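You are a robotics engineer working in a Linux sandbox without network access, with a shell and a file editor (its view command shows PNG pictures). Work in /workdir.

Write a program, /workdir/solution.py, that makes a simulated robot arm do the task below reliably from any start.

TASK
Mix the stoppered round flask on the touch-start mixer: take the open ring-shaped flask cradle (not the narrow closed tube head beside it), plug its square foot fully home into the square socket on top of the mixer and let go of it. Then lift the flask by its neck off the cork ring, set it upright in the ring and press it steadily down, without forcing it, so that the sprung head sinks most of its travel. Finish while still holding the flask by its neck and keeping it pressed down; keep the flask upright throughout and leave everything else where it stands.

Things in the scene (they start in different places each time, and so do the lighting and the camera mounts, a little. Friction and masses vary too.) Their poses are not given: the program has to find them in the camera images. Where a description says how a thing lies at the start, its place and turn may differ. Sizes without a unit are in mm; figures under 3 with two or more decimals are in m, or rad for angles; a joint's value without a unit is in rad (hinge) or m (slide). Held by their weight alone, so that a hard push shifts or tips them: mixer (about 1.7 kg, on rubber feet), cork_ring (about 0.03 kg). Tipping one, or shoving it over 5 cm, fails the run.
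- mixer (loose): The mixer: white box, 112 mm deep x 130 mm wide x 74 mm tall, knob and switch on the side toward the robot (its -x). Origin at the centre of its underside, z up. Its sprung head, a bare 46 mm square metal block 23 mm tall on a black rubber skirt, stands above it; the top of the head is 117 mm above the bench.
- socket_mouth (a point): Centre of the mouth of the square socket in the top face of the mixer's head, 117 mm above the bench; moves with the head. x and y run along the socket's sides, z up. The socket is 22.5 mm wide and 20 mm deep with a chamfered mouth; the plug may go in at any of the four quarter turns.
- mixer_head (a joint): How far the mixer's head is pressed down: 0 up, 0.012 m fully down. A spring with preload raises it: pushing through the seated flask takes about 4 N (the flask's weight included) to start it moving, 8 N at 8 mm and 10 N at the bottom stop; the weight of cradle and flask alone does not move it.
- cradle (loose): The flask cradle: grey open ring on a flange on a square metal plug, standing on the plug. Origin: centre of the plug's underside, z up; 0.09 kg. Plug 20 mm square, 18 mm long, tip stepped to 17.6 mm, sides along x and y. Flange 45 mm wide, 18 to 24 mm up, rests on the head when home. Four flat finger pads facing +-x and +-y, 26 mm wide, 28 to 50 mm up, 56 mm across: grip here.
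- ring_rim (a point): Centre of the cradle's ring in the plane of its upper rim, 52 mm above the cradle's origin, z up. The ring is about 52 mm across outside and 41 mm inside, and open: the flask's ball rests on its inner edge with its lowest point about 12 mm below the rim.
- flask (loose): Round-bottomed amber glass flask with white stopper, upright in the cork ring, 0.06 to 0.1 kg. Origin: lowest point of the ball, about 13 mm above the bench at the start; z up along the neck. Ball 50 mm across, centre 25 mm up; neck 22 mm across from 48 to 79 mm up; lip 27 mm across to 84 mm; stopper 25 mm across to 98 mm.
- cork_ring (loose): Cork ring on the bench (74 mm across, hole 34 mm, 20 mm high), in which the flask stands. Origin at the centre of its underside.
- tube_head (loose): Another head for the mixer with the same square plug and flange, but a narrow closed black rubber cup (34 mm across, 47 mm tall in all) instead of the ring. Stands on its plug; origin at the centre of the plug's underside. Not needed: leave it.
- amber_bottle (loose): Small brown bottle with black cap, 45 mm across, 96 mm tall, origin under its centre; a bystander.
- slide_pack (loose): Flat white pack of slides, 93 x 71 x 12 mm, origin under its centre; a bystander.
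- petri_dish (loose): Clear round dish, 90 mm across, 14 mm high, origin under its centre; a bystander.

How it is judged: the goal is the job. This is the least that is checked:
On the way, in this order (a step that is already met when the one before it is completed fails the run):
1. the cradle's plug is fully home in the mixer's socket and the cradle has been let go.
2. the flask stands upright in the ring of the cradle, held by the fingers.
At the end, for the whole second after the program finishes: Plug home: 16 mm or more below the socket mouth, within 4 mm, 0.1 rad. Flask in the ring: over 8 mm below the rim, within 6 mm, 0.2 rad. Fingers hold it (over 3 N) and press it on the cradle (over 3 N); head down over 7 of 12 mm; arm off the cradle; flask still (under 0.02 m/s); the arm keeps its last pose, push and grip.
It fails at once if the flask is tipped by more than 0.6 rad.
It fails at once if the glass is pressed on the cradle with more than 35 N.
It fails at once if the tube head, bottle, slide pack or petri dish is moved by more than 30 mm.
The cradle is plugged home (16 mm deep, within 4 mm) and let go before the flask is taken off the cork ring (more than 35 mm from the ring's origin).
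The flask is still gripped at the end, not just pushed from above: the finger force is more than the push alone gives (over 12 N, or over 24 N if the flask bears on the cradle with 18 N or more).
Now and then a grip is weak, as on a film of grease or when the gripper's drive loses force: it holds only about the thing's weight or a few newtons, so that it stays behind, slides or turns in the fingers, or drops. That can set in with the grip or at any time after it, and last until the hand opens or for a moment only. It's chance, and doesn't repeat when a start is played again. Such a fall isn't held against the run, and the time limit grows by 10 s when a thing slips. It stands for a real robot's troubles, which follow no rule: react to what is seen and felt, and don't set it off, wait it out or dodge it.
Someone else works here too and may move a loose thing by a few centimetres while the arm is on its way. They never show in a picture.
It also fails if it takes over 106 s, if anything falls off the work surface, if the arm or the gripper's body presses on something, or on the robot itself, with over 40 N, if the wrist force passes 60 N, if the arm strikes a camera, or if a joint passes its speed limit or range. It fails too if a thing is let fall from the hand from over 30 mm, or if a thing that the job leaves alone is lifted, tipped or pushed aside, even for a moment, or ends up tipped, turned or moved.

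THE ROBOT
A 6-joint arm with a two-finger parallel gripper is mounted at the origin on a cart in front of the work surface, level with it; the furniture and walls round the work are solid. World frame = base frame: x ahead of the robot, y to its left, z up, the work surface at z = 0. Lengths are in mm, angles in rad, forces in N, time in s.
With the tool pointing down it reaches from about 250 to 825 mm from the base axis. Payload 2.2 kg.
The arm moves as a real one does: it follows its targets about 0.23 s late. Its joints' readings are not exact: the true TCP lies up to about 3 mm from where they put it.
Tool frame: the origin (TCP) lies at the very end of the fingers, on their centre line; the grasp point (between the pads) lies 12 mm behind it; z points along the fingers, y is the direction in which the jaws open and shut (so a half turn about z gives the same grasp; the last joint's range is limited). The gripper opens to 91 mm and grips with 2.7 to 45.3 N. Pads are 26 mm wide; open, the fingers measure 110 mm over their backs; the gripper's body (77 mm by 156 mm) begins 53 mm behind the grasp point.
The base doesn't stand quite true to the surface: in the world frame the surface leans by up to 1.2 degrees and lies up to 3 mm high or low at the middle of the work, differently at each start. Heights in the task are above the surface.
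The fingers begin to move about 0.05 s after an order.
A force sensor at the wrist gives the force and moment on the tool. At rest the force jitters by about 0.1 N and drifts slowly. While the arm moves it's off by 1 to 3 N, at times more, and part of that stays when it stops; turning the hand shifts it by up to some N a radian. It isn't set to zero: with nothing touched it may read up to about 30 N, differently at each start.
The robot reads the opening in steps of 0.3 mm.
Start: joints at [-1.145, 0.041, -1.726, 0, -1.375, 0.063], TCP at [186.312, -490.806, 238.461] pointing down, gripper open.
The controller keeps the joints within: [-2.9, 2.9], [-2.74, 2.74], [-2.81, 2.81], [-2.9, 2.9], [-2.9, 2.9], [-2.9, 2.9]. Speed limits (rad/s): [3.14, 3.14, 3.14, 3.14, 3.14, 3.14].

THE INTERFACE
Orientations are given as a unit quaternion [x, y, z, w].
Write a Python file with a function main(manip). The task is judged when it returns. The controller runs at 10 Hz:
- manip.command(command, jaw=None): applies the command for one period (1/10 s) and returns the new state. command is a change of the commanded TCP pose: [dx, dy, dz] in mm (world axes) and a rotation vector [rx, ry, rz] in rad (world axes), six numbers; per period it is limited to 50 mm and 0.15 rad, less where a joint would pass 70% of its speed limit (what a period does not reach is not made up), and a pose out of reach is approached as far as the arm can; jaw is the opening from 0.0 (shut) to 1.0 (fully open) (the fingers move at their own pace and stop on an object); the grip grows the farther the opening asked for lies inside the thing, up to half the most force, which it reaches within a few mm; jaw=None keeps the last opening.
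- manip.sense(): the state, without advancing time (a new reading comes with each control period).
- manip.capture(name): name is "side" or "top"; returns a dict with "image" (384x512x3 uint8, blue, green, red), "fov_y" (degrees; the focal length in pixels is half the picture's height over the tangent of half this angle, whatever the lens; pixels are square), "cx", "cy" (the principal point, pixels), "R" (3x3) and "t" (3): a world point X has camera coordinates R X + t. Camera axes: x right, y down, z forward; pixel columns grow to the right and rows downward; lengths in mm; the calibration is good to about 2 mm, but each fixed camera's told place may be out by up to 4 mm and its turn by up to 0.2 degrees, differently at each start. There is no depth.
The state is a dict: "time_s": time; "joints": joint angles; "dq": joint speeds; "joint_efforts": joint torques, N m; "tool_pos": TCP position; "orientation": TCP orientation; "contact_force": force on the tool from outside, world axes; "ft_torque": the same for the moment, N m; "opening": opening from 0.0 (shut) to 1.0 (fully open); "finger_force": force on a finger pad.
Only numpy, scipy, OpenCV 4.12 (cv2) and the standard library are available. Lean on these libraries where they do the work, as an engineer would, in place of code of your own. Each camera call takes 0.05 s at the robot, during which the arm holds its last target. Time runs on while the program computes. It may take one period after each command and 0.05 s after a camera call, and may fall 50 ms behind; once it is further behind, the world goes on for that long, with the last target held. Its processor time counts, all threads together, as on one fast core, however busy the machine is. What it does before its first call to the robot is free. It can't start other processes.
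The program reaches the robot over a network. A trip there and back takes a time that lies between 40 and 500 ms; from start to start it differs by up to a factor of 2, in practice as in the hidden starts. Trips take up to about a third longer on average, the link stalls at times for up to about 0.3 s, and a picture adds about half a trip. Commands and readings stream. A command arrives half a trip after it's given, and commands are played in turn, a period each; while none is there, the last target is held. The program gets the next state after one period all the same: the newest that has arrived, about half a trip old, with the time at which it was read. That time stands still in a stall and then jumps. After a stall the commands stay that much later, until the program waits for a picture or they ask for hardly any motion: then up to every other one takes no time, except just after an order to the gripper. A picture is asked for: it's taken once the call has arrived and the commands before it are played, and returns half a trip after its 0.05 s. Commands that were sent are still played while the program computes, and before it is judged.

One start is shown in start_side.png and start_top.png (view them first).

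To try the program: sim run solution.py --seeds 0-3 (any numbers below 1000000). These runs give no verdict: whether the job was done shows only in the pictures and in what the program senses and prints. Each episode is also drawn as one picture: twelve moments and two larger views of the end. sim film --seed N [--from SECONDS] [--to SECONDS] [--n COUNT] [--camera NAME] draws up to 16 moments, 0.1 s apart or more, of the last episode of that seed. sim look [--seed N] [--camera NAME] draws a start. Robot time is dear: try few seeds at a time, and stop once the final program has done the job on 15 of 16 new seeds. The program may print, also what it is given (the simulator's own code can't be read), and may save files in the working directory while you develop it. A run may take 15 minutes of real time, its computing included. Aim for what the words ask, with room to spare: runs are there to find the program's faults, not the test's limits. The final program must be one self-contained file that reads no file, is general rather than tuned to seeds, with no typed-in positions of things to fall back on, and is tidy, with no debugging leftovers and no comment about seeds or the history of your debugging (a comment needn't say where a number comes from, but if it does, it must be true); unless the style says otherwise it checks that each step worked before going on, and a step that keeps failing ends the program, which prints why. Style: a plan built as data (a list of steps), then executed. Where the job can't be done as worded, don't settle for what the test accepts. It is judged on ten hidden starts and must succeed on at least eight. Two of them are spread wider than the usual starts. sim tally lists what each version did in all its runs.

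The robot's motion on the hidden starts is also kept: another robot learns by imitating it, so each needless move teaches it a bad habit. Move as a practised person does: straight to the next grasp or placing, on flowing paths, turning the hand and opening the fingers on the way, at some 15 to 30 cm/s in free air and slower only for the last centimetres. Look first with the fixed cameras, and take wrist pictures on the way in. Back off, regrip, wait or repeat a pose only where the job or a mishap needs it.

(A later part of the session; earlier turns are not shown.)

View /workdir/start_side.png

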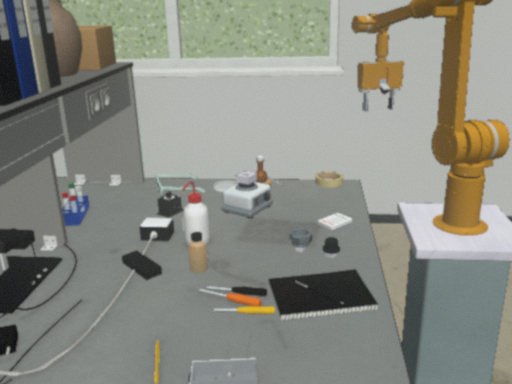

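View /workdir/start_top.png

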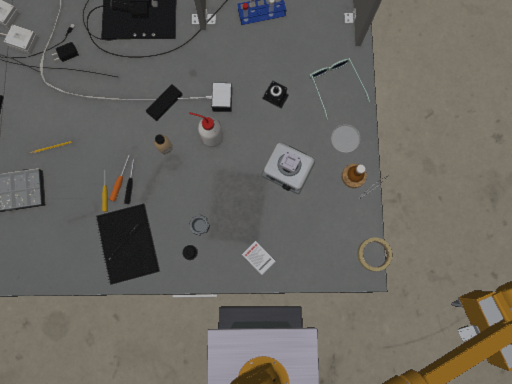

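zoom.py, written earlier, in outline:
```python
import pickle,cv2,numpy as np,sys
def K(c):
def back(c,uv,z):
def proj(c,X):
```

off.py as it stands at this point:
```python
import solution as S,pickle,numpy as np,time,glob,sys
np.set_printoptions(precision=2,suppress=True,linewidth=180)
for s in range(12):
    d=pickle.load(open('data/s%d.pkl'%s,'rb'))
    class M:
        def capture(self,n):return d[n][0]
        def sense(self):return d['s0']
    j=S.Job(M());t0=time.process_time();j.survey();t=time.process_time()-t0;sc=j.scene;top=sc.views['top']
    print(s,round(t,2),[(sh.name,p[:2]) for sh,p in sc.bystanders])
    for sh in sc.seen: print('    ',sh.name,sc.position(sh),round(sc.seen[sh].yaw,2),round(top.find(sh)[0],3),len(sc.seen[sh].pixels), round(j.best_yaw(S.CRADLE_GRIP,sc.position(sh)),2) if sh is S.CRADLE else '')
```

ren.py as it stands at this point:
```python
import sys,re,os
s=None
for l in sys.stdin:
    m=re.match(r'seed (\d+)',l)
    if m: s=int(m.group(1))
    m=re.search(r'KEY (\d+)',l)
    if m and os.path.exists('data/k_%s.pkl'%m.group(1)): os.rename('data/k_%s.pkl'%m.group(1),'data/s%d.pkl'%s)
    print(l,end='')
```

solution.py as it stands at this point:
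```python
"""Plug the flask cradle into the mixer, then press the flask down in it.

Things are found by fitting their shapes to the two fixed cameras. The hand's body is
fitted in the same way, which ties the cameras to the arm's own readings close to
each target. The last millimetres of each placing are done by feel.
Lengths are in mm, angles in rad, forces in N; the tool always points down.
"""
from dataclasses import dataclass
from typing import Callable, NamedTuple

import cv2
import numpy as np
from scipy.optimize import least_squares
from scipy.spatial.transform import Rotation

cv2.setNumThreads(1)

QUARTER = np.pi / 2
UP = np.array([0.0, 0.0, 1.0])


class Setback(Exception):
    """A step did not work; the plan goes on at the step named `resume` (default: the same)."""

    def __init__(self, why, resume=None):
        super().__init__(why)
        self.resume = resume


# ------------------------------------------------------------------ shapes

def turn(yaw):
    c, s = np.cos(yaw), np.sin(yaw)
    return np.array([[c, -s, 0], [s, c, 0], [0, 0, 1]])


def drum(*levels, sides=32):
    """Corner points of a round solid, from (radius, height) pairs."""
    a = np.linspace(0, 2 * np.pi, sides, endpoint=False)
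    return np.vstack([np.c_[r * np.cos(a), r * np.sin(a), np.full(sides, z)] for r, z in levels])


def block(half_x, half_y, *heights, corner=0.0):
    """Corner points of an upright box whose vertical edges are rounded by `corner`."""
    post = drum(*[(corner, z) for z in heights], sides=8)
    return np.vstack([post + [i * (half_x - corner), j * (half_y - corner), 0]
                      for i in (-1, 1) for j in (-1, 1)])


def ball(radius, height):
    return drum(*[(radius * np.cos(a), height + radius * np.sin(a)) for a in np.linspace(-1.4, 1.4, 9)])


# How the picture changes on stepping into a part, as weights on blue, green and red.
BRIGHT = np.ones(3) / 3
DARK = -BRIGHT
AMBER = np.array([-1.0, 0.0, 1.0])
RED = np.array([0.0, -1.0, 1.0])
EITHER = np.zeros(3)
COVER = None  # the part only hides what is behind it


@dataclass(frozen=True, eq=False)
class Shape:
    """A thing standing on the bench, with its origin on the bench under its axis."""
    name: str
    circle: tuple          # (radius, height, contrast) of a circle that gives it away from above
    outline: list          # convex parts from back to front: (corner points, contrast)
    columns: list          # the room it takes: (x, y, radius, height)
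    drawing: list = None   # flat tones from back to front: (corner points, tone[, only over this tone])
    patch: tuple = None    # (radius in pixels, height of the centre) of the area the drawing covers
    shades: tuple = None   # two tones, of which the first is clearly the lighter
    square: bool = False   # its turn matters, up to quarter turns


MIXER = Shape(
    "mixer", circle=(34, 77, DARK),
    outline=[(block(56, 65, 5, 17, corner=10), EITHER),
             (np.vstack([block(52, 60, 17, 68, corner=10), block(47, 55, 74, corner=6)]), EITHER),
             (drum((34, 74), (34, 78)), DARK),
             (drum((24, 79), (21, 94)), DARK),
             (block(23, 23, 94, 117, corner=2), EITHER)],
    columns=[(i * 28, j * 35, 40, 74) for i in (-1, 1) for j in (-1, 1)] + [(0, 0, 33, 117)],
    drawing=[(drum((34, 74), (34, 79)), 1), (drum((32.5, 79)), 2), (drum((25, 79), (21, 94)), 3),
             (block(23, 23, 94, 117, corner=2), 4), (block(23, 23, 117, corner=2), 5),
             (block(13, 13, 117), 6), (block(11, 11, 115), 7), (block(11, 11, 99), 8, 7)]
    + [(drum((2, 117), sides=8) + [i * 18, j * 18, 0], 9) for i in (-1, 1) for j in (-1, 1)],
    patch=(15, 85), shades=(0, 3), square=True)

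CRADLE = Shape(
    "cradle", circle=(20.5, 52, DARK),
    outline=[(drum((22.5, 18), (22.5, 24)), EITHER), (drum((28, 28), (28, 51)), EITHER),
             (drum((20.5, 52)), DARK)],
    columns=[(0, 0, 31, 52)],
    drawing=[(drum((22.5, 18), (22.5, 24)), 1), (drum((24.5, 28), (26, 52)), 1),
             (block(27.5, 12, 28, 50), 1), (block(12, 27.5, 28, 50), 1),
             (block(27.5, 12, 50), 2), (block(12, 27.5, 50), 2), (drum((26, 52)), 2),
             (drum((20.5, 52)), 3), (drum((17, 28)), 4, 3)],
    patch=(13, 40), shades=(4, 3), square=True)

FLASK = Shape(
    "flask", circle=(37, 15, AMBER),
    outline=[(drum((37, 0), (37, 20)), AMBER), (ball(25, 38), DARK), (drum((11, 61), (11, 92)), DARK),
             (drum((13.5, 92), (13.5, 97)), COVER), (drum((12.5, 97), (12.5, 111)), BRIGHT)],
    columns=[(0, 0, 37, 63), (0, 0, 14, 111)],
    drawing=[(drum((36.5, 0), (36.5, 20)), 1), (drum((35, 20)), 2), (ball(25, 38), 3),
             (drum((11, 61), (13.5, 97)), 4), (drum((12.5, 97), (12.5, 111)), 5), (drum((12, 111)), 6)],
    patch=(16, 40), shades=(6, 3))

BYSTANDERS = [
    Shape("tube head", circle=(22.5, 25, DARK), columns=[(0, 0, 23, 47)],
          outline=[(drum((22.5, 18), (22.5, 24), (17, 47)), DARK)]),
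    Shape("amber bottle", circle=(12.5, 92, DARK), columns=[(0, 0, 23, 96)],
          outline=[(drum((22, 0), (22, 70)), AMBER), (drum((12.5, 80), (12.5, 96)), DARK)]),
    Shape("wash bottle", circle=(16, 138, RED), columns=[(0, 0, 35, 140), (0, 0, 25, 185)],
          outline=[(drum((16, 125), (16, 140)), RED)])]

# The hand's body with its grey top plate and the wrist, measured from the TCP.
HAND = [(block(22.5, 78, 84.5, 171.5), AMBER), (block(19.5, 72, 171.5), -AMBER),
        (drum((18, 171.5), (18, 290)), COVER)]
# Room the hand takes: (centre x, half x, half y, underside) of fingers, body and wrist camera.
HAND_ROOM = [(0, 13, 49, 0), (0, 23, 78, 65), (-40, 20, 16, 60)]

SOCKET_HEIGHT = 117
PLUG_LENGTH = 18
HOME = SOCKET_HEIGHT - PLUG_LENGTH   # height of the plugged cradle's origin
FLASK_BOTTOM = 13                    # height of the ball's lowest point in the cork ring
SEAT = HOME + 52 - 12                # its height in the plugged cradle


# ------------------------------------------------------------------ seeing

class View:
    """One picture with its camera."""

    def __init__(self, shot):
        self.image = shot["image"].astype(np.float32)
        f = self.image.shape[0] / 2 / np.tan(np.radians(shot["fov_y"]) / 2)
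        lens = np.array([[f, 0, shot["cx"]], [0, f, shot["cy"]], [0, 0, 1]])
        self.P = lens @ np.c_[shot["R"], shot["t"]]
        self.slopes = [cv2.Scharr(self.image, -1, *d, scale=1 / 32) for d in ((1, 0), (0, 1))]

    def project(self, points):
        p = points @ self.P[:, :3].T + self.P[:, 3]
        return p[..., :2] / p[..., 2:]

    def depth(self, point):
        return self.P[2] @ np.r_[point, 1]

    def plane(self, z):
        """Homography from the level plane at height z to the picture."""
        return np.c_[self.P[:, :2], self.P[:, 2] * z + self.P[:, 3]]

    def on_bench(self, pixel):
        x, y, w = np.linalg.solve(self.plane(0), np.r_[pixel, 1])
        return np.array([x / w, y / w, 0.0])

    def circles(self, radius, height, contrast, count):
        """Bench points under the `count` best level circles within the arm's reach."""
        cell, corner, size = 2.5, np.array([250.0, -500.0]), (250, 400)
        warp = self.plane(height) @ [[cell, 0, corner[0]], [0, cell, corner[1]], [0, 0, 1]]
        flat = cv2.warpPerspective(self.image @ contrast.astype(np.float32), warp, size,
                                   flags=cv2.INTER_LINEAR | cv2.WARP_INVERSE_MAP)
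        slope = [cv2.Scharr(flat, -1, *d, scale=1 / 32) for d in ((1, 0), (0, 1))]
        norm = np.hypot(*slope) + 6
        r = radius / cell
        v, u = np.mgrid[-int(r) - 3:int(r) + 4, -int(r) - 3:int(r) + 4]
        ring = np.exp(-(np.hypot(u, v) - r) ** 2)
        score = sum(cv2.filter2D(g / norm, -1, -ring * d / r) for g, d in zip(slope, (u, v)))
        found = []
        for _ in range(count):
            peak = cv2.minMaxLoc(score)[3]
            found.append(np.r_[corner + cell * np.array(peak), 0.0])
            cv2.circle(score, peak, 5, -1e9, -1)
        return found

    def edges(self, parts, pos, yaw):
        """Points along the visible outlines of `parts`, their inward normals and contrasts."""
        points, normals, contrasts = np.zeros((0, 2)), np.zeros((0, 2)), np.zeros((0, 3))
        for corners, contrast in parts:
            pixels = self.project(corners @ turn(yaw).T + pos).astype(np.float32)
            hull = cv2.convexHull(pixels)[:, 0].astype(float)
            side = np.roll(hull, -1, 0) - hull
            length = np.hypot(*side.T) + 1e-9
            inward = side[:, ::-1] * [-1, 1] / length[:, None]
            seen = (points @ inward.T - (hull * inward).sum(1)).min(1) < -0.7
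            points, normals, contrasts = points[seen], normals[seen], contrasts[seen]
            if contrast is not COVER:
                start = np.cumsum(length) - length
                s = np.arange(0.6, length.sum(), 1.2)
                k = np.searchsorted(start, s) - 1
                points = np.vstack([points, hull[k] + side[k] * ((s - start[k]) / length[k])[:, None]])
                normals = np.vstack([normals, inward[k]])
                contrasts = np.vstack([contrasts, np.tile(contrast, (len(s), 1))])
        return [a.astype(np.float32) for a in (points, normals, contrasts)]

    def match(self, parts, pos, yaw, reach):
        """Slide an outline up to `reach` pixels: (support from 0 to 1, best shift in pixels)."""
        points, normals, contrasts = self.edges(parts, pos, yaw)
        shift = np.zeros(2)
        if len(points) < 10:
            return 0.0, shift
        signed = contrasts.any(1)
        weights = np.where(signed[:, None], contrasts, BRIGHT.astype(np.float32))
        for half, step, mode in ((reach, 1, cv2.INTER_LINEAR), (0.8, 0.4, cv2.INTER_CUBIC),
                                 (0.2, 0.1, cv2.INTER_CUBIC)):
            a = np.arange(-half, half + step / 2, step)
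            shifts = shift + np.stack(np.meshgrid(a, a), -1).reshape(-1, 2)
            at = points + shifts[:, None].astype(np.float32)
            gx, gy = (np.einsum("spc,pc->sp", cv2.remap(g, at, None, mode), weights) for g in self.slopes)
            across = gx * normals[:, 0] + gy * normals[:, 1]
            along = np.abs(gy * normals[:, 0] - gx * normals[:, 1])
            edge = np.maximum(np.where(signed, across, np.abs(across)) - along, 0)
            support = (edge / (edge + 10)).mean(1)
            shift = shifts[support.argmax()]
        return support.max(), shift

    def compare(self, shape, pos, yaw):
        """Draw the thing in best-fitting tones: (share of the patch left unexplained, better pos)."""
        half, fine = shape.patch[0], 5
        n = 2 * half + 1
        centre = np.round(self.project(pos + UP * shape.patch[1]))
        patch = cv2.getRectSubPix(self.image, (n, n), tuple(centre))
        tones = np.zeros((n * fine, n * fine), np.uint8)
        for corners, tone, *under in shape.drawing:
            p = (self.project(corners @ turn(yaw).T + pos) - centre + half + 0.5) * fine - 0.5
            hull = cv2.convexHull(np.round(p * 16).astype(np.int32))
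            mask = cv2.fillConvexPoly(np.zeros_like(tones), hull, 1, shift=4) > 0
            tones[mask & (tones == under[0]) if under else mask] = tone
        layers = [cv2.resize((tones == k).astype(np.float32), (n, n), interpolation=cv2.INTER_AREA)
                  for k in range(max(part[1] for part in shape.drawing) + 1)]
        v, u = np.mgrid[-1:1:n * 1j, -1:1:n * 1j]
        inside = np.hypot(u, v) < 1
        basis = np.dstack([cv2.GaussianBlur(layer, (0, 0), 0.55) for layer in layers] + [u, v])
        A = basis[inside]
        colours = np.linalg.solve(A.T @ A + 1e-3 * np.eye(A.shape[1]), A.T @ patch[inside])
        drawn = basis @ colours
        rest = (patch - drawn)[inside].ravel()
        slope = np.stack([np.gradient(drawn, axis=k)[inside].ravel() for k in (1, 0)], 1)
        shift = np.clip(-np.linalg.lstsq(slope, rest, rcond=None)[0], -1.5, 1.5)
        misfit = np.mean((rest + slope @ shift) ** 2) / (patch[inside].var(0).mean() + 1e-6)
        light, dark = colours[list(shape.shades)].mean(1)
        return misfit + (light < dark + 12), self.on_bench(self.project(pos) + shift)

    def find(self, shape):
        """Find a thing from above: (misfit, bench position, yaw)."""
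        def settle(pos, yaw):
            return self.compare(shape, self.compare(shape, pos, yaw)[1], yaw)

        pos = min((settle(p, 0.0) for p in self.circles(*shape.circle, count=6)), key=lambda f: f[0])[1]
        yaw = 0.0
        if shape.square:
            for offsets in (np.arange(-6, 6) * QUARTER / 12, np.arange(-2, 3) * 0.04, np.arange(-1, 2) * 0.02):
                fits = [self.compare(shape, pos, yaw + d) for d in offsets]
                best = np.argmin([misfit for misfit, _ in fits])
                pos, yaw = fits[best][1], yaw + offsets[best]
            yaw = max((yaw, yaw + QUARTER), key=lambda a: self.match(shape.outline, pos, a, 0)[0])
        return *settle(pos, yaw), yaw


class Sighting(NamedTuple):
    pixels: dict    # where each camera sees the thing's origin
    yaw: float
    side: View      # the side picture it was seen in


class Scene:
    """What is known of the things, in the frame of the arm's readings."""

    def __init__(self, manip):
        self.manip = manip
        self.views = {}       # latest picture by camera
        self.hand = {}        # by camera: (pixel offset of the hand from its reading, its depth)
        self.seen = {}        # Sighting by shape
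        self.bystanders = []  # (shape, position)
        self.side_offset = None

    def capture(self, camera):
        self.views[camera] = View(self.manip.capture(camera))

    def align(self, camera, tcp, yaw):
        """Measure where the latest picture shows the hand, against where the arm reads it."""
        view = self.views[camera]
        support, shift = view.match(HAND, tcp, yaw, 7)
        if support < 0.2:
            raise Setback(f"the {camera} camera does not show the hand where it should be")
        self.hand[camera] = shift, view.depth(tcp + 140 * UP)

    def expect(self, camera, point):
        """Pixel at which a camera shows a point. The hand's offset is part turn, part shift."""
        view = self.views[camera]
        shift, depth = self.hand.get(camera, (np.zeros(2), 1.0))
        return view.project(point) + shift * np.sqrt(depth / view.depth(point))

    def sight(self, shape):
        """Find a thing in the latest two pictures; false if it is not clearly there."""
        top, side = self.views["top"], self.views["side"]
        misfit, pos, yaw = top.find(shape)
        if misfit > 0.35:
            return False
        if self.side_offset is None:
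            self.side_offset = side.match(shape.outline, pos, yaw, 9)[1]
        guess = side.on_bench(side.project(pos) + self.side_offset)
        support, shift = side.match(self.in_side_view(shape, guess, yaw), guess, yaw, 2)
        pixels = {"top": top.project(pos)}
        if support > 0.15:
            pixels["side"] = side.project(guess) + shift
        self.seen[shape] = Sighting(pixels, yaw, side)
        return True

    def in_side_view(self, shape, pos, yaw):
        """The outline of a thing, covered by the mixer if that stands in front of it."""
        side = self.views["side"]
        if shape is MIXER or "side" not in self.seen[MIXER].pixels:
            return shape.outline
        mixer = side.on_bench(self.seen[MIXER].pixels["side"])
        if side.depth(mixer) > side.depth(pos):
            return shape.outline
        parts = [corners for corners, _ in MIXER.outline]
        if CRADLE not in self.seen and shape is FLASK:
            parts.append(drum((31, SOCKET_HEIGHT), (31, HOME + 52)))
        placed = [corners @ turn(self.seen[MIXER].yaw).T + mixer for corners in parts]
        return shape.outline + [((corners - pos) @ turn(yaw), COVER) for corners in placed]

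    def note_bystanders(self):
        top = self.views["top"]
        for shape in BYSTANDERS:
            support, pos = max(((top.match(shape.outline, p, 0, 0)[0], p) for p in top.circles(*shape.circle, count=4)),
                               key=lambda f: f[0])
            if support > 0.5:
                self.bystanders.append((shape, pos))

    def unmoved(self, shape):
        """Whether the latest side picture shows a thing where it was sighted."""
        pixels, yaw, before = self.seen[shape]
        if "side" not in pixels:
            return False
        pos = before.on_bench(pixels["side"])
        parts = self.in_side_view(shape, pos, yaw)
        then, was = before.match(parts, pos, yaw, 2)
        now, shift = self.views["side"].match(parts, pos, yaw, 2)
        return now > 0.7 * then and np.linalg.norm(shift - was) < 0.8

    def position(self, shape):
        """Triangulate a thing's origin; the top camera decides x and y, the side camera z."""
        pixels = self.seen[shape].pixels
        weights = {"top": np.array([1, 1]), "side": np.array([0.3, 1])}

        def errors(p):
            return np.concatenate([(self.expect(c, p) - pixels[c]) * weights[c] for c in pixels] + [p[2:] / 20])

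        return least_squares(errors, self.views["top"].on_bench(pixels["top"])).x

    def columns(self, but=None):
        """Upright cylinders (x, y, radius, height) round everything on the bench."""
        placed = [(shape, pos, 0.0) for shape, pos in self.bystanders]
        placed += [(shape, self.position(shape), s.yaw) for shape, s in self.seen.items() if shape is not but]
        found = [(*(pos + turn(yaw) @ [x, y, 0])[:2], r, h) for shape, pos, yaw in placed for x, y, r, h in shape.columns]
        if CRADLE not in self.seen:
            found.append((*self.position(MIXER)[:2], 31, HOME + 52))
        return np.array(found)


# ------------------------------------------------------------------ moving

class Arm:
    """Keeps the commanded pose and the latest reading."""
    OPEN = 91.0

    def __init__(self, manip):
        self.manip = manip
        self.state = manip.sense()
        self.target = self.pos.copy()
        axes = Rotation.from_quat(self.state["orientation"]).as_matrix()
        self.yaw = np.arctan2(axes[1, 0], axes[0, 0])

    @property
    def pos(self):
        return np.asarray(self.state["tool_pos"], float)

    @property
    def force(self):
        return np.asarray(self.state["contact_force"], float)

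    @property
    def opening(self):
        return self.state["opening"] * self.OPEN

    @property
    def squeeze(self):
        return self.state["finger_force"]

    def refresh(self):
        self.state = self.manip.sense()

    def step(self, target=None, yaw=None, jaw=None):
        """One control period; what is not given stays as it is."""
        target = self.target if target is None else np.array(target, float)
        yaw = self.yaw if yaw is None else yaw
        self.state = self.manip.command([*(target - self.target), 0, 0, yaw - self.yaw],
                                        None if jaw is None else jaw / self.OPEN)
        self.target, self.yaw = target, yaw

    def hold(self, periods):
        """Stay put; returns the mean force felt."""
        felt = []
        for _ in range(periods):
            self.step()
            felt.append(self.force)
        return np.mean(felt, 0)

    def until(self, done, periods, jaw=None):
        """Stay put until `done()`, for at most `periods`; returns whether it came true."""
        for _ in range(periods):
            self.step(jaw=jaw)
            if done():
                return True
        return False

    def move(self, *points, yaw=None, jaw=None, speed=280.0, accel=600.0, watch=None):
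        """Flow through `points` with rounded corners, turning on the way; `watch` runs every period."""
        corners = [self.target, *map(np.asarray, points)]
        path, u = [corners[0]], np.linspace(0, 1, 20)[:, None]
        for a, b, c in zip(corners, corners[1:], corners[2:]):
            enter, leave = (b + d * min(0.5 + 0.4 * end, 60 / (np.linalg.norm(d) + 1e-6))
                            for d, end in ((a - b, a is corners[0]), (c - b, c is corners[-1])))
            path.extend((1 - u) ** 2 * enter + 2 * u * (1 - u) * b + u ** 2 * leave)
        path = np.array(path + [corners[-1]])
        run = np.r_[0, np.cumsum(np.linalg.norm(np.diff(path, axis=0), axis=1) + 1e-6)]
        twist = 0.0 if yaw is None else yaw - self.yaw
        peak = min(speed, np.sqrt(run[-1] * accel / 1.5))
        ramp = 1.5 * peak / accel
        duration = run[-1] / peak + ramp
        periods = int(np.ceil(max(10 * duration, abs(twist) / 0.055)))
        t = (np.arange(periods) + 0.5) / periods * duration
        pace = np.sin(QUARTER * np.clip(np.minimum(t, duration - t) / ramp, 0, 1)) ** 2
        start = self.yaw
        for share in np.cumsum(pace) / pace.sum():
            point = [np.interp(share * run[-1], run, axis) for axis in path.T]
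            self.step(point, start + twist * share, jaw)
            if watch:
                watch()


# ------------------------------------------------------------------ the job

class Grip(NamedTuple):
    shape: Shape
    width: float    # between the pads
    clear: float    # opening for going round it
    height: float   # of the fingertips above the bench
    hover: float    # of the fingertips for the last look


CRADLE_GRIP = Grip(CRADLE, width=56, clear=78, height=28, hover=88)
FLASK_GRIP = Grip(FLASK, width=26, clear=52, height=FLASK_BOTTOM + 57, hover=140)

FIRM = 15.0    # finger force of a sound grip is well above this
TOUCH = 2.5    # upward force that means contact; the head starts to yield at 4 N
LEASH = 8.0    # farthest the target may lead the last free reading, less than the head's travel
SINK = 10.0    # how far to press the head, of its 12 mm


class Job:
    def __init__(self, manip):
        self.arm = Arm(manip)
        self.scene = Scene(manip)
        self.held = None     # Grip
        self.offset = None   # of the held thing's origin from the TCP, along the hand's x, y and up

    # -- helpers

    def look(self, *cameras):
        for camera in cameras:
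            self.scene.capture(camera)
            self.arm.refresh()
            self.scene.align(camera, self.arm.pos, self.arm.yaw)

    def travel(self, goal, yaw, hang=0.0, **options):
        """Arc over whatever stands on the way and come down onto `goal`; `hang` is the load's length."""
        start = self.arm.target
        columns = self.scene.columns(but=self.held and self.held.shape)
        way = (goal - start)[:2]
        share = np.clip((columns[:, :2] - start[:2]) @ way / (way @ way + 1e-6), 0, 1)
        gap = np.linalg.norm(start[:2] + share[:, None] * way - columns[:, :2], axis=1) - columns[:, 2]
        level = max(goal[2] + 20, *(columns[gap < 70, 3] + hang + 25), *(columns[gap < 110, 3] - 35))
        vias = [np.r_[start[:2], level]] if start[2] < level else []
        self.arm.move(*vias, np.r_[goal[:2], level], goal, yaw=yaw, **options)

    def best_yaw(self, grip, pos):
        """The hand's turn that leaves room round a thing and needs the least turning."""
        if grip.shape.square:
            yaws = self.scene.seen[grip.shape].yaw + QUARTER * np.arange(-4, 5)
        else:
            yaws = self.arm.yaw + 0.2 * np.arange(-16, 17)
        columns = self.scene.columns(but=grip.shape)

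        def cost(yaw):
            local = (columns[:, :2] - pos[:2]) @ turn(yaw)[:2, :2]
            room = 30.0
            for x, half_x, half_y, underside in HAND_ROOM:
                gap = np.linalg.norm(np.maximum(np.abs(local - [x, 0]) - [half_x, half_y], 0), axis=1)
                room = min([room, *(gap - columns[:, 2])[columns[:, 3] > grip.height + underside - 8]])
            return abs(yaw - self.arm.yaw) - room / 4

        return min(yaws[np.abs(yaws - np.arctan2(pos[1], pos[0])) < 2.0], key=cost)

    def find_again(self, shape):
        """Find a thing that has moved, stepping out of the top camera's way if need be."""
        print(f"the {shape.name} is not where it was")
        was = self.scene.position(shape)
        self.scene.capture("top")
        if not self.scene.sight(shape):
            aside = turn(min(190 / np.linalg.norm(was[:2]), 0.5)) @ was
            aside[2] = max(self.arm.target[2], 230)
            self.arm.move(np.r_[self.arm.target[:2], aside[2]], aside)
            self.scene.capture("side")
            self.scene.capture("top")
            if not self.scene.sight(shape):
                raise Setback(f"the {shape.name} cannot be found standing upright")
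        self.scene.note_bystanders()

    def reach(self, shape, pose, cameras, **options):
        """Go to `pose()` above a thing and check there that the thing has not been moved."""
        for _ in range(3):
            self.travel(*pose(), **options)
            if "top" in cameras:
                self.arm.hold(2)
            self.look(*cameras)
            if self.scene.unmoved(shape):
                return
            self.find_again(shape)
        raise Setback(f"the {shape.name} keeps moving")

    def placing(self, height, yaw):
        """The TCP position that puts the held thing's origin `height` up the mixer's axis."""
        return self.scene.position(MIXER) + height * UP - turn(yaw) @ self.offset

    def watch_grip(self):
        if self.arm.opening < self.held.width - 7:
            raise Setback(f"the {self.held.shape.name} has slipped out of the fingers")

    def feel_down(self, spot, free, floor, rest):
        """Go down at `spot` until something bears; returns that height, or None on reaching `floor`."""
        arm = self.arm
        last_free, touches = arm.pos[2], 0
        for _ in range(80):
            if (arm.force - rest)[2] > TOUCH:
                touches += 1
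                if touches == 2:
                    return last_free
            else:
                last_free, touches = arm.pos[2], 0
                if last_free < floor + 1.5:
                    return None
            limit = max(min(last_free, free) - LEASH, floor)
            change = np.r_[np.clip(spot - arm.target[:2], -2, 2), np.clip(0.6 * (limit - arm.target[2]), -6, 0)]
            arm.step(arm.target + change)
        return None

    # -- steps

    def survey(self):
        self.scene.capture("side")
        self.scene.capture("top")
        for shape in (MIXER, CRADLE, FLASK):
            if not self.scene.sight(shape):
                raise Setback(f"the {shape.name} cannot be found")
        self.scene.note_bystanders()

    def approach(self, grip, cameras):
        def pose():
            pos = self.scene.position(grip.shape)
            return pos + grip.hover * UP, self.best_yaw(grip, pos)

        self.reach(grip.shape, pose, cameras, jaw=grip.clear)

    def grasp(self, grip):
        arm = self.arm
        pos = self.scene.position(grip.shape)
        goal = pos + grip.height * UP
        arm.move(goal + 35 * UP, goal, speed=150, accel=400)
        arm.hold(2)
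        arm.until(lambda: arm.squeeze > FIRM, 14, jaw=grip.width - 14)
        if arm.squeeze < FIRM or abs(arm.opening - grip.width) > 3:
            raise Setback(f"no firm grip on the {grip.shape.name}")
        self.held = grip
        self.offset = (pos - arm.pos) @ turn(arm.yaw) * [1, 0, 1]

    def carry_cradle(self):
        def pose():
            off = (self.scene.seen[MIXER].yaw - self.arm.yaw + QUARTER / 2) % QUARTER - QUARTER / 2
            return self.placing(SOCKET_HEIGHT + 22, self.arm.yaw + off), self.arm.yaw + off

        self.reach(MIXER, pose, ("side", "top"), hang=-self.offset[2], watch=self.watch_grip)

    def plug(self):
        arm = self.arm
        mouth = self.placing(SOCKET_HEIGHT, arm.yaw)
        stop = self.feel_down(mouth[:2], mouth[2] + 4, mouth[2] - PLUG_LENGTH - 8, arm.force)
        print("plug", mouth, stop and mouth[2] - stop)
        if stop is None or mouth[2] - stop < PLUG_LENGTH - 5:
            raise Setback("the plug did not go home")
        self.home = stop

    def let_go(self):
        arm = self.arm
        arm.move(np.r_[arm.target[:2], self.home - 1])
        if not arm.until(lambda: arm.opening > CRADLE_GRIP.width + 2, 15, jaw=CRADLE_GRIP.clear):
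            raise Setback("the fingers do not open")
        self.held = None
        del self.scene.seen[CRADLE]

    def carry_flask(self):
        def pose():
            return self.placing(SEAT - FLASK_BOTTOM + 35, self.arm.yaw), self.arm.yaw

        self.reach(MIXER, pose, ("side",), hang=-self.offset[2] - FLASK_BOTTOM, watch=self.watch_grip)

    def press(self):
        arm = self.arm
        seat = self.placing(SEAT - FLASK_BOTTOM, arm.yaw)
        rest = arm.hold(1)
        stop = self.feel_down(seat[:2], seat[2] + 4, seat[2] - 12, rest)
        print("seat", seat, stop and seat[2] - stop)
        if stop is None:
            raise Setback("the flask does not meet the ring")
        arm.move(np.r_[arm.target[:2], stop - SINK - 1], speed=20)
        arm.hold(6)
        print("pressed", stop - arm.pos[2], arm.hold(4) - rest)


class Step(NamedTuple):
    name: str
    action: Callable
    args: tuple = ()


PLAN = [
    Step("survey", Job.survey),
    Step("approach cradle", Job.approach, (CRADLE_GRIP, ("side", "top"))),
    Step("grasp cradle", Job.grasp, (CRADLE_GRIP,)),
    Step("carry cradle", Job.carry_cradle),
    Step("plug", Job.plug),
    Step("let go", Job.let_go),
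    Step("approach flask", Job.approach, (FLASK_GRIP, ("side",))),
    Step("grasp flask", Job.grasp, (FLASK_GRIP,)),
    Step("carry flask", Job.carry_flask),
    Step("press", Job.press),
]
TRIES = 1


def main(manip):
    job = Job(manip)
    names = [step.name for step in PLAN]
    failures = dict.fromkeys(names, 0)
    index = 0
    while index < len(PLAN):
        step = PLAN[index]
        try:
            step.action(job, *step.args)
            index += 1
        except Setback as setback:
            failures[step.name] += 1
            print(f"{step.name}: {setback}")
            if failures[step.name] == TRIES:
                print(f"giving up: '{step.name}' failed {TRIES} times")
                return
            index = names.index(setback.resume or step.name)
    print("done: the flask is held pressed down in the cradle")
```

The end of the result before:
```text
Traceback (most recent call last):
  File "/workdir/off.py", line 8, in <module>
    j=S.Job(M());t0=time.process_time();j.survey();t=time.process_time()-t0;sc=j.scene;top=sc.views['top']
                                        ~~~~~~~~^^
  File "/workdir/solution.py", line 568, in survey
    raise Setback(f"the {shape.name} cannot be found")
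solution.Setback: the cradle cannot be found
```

```bash
cd /workdir; cat > off2.py <<'E'
import solution as S,pickle,numpy as np
from zoom import cr
np.set_printoptions(precision=1,suppress=True,linewidth=180)
for s in range(12):
    d=pickle.load(open('data/s%d.pkl'%s,'rb'));t=S.View(d['top'][0])
    X=np.linalg.solve(t.plane(45),[*cr[s],1]);X=X[:2]/X[2]
    c=t.circles(*S.CRADLE.circle,count=40);k=[i for i,p in enumerate(c) if np.linalg.norm(p[:2]-X)<9]
    print(s,k,[c[i][:2]-X for i in k],[round(t.find(sh)[0],2) for sh in (S.MIXER,S.CRADLE,S.FLASK)])
E
python3 off2.py
```

```text
0 [23] [array([1. , 5.5])] [np.float64(0.03), np.float64(0.67), np.float64(0.04)]
1 [8] [array([6.6, 3.6])] [np.float64(0.03), np.float64(0.67), np.float64(0.05)]
2 [18] [array([2.1, 2.4])] [np.float64(0.03), np.float64(0.24), np.float64(0.04)]
3 [21] [array([ 2.4, -0.8])] [np.float64(0.04), np.float64(0.24), np.float64(0.05)]
4 [26] [array([4.5, 4.8])] [np.float64(0.05), np.float64(0.67), np.float64(0.05)]
5 [34] [array([3. , 2.6])] [np.float64(0.04), np.float64(0.69), np.float64(0.05)]
6 [29] [array([1. , 0.6])] [np.float64(0.05), np.float64(1.03), np.float64(0.04)]
7 [24] [array([2.9, 2.3])] [np.float64(0.04), np.float64(0.67), np.float64(0.06)]
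8 [31] [array([ 3.7, -0. ])] [np.float64(0.35), np.float64(1.03), np.float64(0.05)]
9 [31] [array([3.2, 3.9])] [np.float64(0.06), np.float64(0.67), np.float64(0.06)]
10 [15] [array([2.5, 2.3])] [np.float64(0.05), np.float64(1.03), np.float64(0.05)]
11 [3] [array([5.7, 5.6])] [np.float64(0.02), np.float64(0.24), np.float64(0.05)]
```

```bash
cd /workdir; python3 - <<'E'
s=open('solution.py').read()
a=s.index('    def circles(');b=s.index('    def edges(')
s=s[:a]+'''    def candidates(self, shape, count):
        """The `count` bench points in front of the arm over which a thing's circles show best."""
        cell, corner, size = 2.5, np.array([250.0, -500.0]), (250, 400)
        scores = []
        for radius, height, contrast in shape.circles:
            warp = self.plane(height) @ [[cell, 0, corner[0]], [0, cell, corner[1]], [0, 0, 1]]
            flat = cv2.warpPerspective(self.image @ contrast.astype(np.float32), warp, size,
                                       flags=cv2.INTER_LINEAR | cv2.WARP_INVERSE_MAP)
            slope = [cv2.Scharr(flat, -1, *d, scale=1 / 32) for d in ((1, 0), (0, 1))]
            norm = np.hypot(*slope) + 6
            r = radius / cell
            v, u = np.mgrid[-int(r) - 3:int(r) + 4, -int(r) - 3:int(r) + 4]
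            ring = np.exp(-(np.hypot(u, v) - r) ** 2)
            ring /= -r * ring.sum()
            scores.append(sum(cv2.filter2D(g / norm, -1, ring * d) for g, d in zip(slope, (u, v))))
        score = np.min(scores, 0)
        found = []
        for _ in range(count):
            peak = cv2.minMaxLoc(score)[3]
            found.append(np.r_[corner + cell * np.array(peak), 0.0])
            cv2.circle(score, peak, 5, -1, -1)
        return found

'''+s[b:]
s=s.replace('circle: tuple          # (radius, height, contrast) of a circle that gives it away from above','circles: list          # level circles that give it away from above: (radius, height, contrast)')
s=s.replace('circle=(34, 77, DARK)','circles=[(35, 77, DARK), (56, 70, BRIGHT)]').replace('circle=(20.5, 52, DARK)','circles=[(21.5, 52, DARK), (16, 28, BRIGHT)]').replace('circle=(37, 15, AMBER)','circles=[(37, 15, AMBER), (12.5, 108, BRIGHT)]')
s=s.replace('circle=(22.5, 25, DARK)','circles=[(22.5, 25, DARK)]').replace('circle=(12.5, 92, DARK)','circles=[(12.5, 92, DARK), (23, 55, AMBER)]').replace('circle=(16, 138, RED)','circles=[(16, 138, RED)]')
s=s.replace('self.circles(*shape.circle, count=6)','self.candidates(shape, 4)').replace('top.circles(*shape.circle, count=4)','top.candidates(shape, 3)')
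open('solution.py','w').write(s)
E
cat > off2.py <<'E'
import solution as S,pickle,numpy as np
from zoom import cr,mx,fl
np.set_printoptions(precision=1,suppress=True,linewidth=180)
for s in range(12):
  d=pickle.load(open('data/s%d.pkl'%s,'rb'));t=S.View(d['top'][0]);o=[]
  for sh,L,z in ((S.CRADLE,cr,45),(S.MIXER,mx,85),(S.FLASK,fl,40)):
    X=np.linalg.solve(t.plane(z),[*L[s],1]);X=X[:2]/X[2]
    c=t.candidates(sh,40);k=[i for i,p in enumerate(c) if np.linalg.norm(p[:2]-X)<10]
    e,p,y=t.find(sh)
    o+=[k,[c[i][:2]-p[:2] for i in k],float(round(e,2))]
  print(s,*o)
E
python3 off2.py;OMP_NUM_THREADS=1 python3 off.py
```

```text
0 [0] [array([-0.1, -0.5])] 0.11 [0, 1] [array([-1.3,  3.5]), array([-8.8, -9. ])] 0.03 [0] [array([1.2, 1. ])] 0.04
1 [0] [array([ 1.4, -0. ])] 0.11 [0, 1] [array([-2.2, -4.1]), array([-4.7,  8.4])] 0.03 [0] [array([-0.7, -0.9])] 0.05
2 [0] [array([-0.5, -0.5])] 0.11 [0] [array([-1.4,  2.6])] 0.02 [0] [array([0.3, 1. ])] 0.04
3 [0] [array([-1.2, -1. ])] 0.14 [0] [array([-3.5,  0.1])] 0.04 [0, 7] [array([1.4, 0.5]), array([-11.1,   3. ])] 0.05
4 [1] [array([-0.8,  0.7])] 0.11 [0] [array([-1.1,  2.4])] 0.05 [0] [array([-1.3, -0.7])] 0.05
5 [2] [array([-1.4,  0. ])] 0.09 [0] [array([-3.3, -0.8])] 0.04 [0] [array([0.1, 1.1])] 0.05
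6 [0] [array([ 0.3, -1. ])] 0.11 [0] [array([-2.5,  1.7])] 0.05 [0] [array([-0.6,  0. ])] 0.04
7 [0] [array([0.1, 0.5])] 0.14 [0, 1] [array([-3.8, -2.5]), array([-6.3, 10. ])] 0.05 [0] [array([ 2.3, -0.2])] 0.06
8 [1] [array([-1.6, -0.8])] 0.15 [0] [array([-1.5,  0.3])] 0.04 [0] [array([ 0.5, -1.2])] 0.05
9 [1] [array([0.9, 0.9])] 0.09 [0] [array([-1.5, -2.9])] 0.06 [0] [array([ 1.2, -1. ])] 0.06
10 [0] [array([ 0.6, -0.4])] 0.18 [0] [array([-3.8, -0.1])] 0.05 [0] [array([-0.8,  0. ])] 0.05
11 [0] [array([1.5, 1.9])] 0.1 [0, 1] [array([-1.4,  4.3]), array([ 1.1, -8.2])] 0.02 [0, 11] [array([-0.7, -1.3]), array([-8.2, 11.2])] 0.05
0 0.73 [('tube head', array([450., 205.])), ('amber bottle', array([735. , 282.5])), ('wash bottle', array([735. , 147.5]))]
     mixer [624.62 -21.11  -5.43] -0.48 0.032 2 
     cradle [517.16 285.72  -1.15] 0.83 0.105 2 -0.75
     flask [ 421.49 -128.94   -5.5 ] 0.0 0.042 2 
1 0.7 [('tube head', array([442.5, 157.5])), ('amber bottle', array([685. , 247.5])), ('wash bottle', array([727.5, 152.5]))]
     mixer [654.33 -58.35   1.99] 0.3 0.029 2 
     cradle [570.81 331.93   2.6 ] 1.22 0.11 2 -0.35
     flask [ 452.68 -158.37    6.44] 0.0 0.052 2 
2 0.55 [('tube head', array([475., 145.])), ('amber bottle', array([737.5, 275. ])), ('wash bottle', array([735., 150.]))]
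     mixer [648.5   32.75  -7.82] -0.41 0.025 2 
     cradle [626.58 244.01  -5.16] 1.77 0.109 2 0.2
     flask [ 516.92 -205.02  -12.2 ] 0.0 0.045 2 
3 0.71 [('tube head', array([390., 185.])), ('amber bottle', array([715., 290.])), ('wash bottle', array([727.5, 147.5]))]
     mixer [585.71   7.36   1.58] 0.09 0.036 2 
     cradle [608.39 163.32   1.67] 1.48 0.138 2 -0.09
     flask [ 518.45 -195.31    1.09] 0.0 0.05 2 
4 0.64 [('tube head', array([437.5, 162.5])), ('amber bottle', array([727.5, 245. ])), ('wash bottle', array([727.5, 152.5]))]
     mixer [ 620.82 -104.54    3.69] -0.43 0.045 2 
     cradle [555.89 186.42   2.9 ] 0.63 0.112 2 -0.94
     flask [ 468.49 -243.03    7.1 ] 0.0 0.052 2 
5 0.62 [('tube head', array([547.5, 260. ])), ('amber bottle', array([707.5, 297.5])), ('wash bottle', array([730. , 147.5]))]
     mixer [661.93 -69.3   -3.72] -0.2 0.04 2 
     cradle [494.1   95.06  -1.16] 1.2 0.088 2 -0.37
     flask [ 588.95 -219.44   -6.35] 0.0 0.052 2 
6 0.58 [('tube head', array([590. , 207.5])), ('amber bottle', array([745. , 242.5])), ('wash bottle', array([730., 150.]))]
     mixer [514.49   3.23   3.19] -0.11 0.048 2 
     cradle [554.49 138.35   1.14] 0.04 0.108 2 -1.53
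     flask [ 597.54 -132.4     1.82] 0.0 0.039 2 
7 0.65 [('tube head', array([395. , 202.5])), ('amber bottle', array([722.5, 300. ])), ('wash bottle', array([727.5, 147.5]))]
     mixer [694.11 -97.61  -1.04] -0.26 0.045 2 
     cradle [475.03 192.     0.24] 1.24 0.138 2 -0.33
     flask [ 470.84 -177.8    -3.97] 0.0 0.056 2 
8 0.66 [('tube head', array([542.5, 232.5])), ('amber bottle', array([695. , 262.5])), ('wash bottle', array([730. , 147.5]))]
     mixer [561.19 -97.64   1.4 ] 0.28 0.04 2 
     cradle [571.47  65.75   0.32] 0.39 0.145 2 -1.18
     flask [ 424.11 -233.12    3.77] 0.0 0.047 2 
9 0.63 [('tube head', array([535. , 232.5])), ('amber bottle', array([705. , 272.5])), ('wash bottle', array([735., 150.]))]
     mixer [557.45  58.12  -6.6 ] 0.28 0.063 2 
     cradle [424.39 217.55  -6.19] 0.88 0.091 2 -0.69
     flask [ 574.66 -169.59   -5.  ] 0.0 0.057 2 
10 0.61 [('tube head', array([422.5, 177.5])), ('amber bottle', array([760. , 237.5])), ('wash bottle', array([732.5, 150. ]))]
     mixer [644.74 -34.95  -4.01] -0.35 0.047 2 
     cradle [504.44 185.55  -0.81] 1.68 0.179 2 0.11
     flask [ 581.5  -155.37   -3.3 ] 0.0 0.048 2 
11 0.54 [('tube head', array([590. , 267.5])), ('amber bottle', array([675. , 277.5])), ('wash bottle', array([722.5, 150. ]))]
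     mixer [ 495.26 -141.99   -1.43] -0.48 0.023 2 
     cradle [540.66 176.05  -3.09] 2.15 0.096 2 -0.99
     flask [ 366.72 -223.96   -1.03] 0.0 0.052 2
```

```bash
cd /workdir; cat > wrap.py <<'E'

# ---- development wrapper
import pickle as _pk, traceback as _tb, builtins as _bi
_main = main
class _Rec:
    def __init__(s, m): s.m=m; s.log=[]; s.shots=[]; s.cmd=None; s.step=''; s.jaw=None
    def sense(s):
        st=s.m.sense()
        if s.cmd is None: s.cmd=np.r_[st['tool_pos'],-1.208]
        return st
    def command(s,c,jaw=None):
        st=s.m.command(c,jaw); s.cmd=s.cmd+[c[0],c[1],c[2],c[5]]
        if jaw is not None: s.jaw=jaw
        s.log.append((s.step,s.cmd,s.jaw,st)); return st
    def capture(s,n):
        r=s.m.capture(n); s.shots.append((s.step,n,r,s.m.sense(),s.cmd)); return r
def main(manip):
    global PLAN, print
    np.set_printoptions(precision=1,suppress=True,linewidth=200)
    r=_Rec(manip); marks=[]
    def print(*a): _bi.print('%.1f'%manip.sense()['time_s'],*a)
    def w(st):
        def f(job,*a):
            r.step=st.name; marks.append('%s@%.1f'%(st.name.replace(' ','_'),manip.sense()['time_s'])); return st.action(job,*a)
        return st._replace(action=f)
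    PLAN=[w(s) for s in PLAN]
    try: _main(r)
    except Exception: _bi.print(_tb.format_exc())
    _bi.print(*marks)
    k='%d'%(abs(r.shots[0][2]['t'][0])*1e6); _bi.print('KEY',k)
    _pk.dump((r.log,r.shots),open('data/k_%s.pkl'%k,'wb'))
E
sed -i "s#'data/s%d.pkl'%s)#'data/r%d.pkl'%s)#" ren.py
cat > go.sh <<'E'
#!/bin/bash
cd /workdir; cat solution.py $2 wrap.py > dev.py; sim run dev.py --seeds $1 | python3 ren.py | grep -v KEY
E
chmod +x go.sh
cat > lg.py <<'E'
import pickle,sys,numpy as np
np.set_printoptions(precision=1,suppress=True,linewidth=200,floatmode='fixed')
log,shots=pickle.load(open('data/r%s.pkl'%sys.argv[1],'rb'));f0=None
for st,c,j,s in log:
    if float(sys.argv[2])<=s['time_s']<=float(sys.argv[3]):
        if f0 is None:f0=s['contact_force'];t0=s['ft_torque']
        print('%-8s %.2f'%(st[:8],s['time_s']),c[:3],'%.2f'%c[3],s['tool_pos'],s['contact_force']-f0,((s['ft_torque']-t0)*1000).astype(int),'%.0f %.1f %.1f'%((j or 1)*91,s['opening']*91,s['finger_force']))
E
sed -i 's/self.candidates(shape, 4)/self.candidates(shape, 6)/' solution.py; ./go.sh 0-2
```

```text
seed 0: ran (20.78 s, 0.25 s of it while the program computed)
  peaks (forces smoothed over 0.04 s; joint_speed as a share of its limit): {'wrist_N': 44.86, 'joint_speed': 0.24}
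  printed:
    13.7 plug [619.7 -21.7 151.6] 19.616627729575356
    19.1 grasp flask: no firm grip on the flask
    19.1 giving up: 'grasp flask' failed 1 times
    survey@0.0 approach_cradle@0.8 grasp_cradle@5.7 carry_cradle@7.4 plug@10.8 let_go@13.7 approach_flask@14.4 grasp_flask@16.5
seed 1: ran (20.89 s, 0.19 s of it while the program computed)
  peaks (forces smoothed over 0.04 s; joint_speed as a share of its limit): {'wrist_N': 43.13, 'joint_speed': 0.25}
  printed:
    13.8 plug [658.4 -64.9 146.7] 16.725096262899854
    19.3 grasp flask: no firm grip on the flask
    19.3 giving up: 'grasp flask' failed 1 times
    survey@0.0 approach_cradle@0.7 grasp_cradle@5.8 carry_cradle@7.7 plug@11.3 let_go@13.8 approach_flask@14.6 grasp_flask@16.7
seed 2: ran (27.97 s, 0.34 s of it while the program computed)
  peaks (forces smoothed over 0.04 s; joint_speed as a share of its limit): {'wrist_N': 45.92, 'joint_speed': 0.21}; upsets: ['cradle was moved 19 mm at 4.5 s']
  printed:
    6.2 the cradle is not where it was
    21.5 plug [642.6  29.9 147.1] 18.04711051857535
    26.3 grasp flask: no firm grip on the flask
    26.3 giving up: 'grasp flask' failed 1 times
    survey@0.0 approach_cradle@1.0 grasp_cradle@12.7 carry_cradle@14.6 plug@18.2 let_go@21.5 approach_flask@22.4 grasp_flask@24.9
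seed 0 drawn, picture: /workdir/pics/film_19_0.png
seed 1 drawn, picture: /workdir/pics/film_19_1.png
seed 2 drawn, picture: /workdir/pics/film_19_2.png
3 run
```

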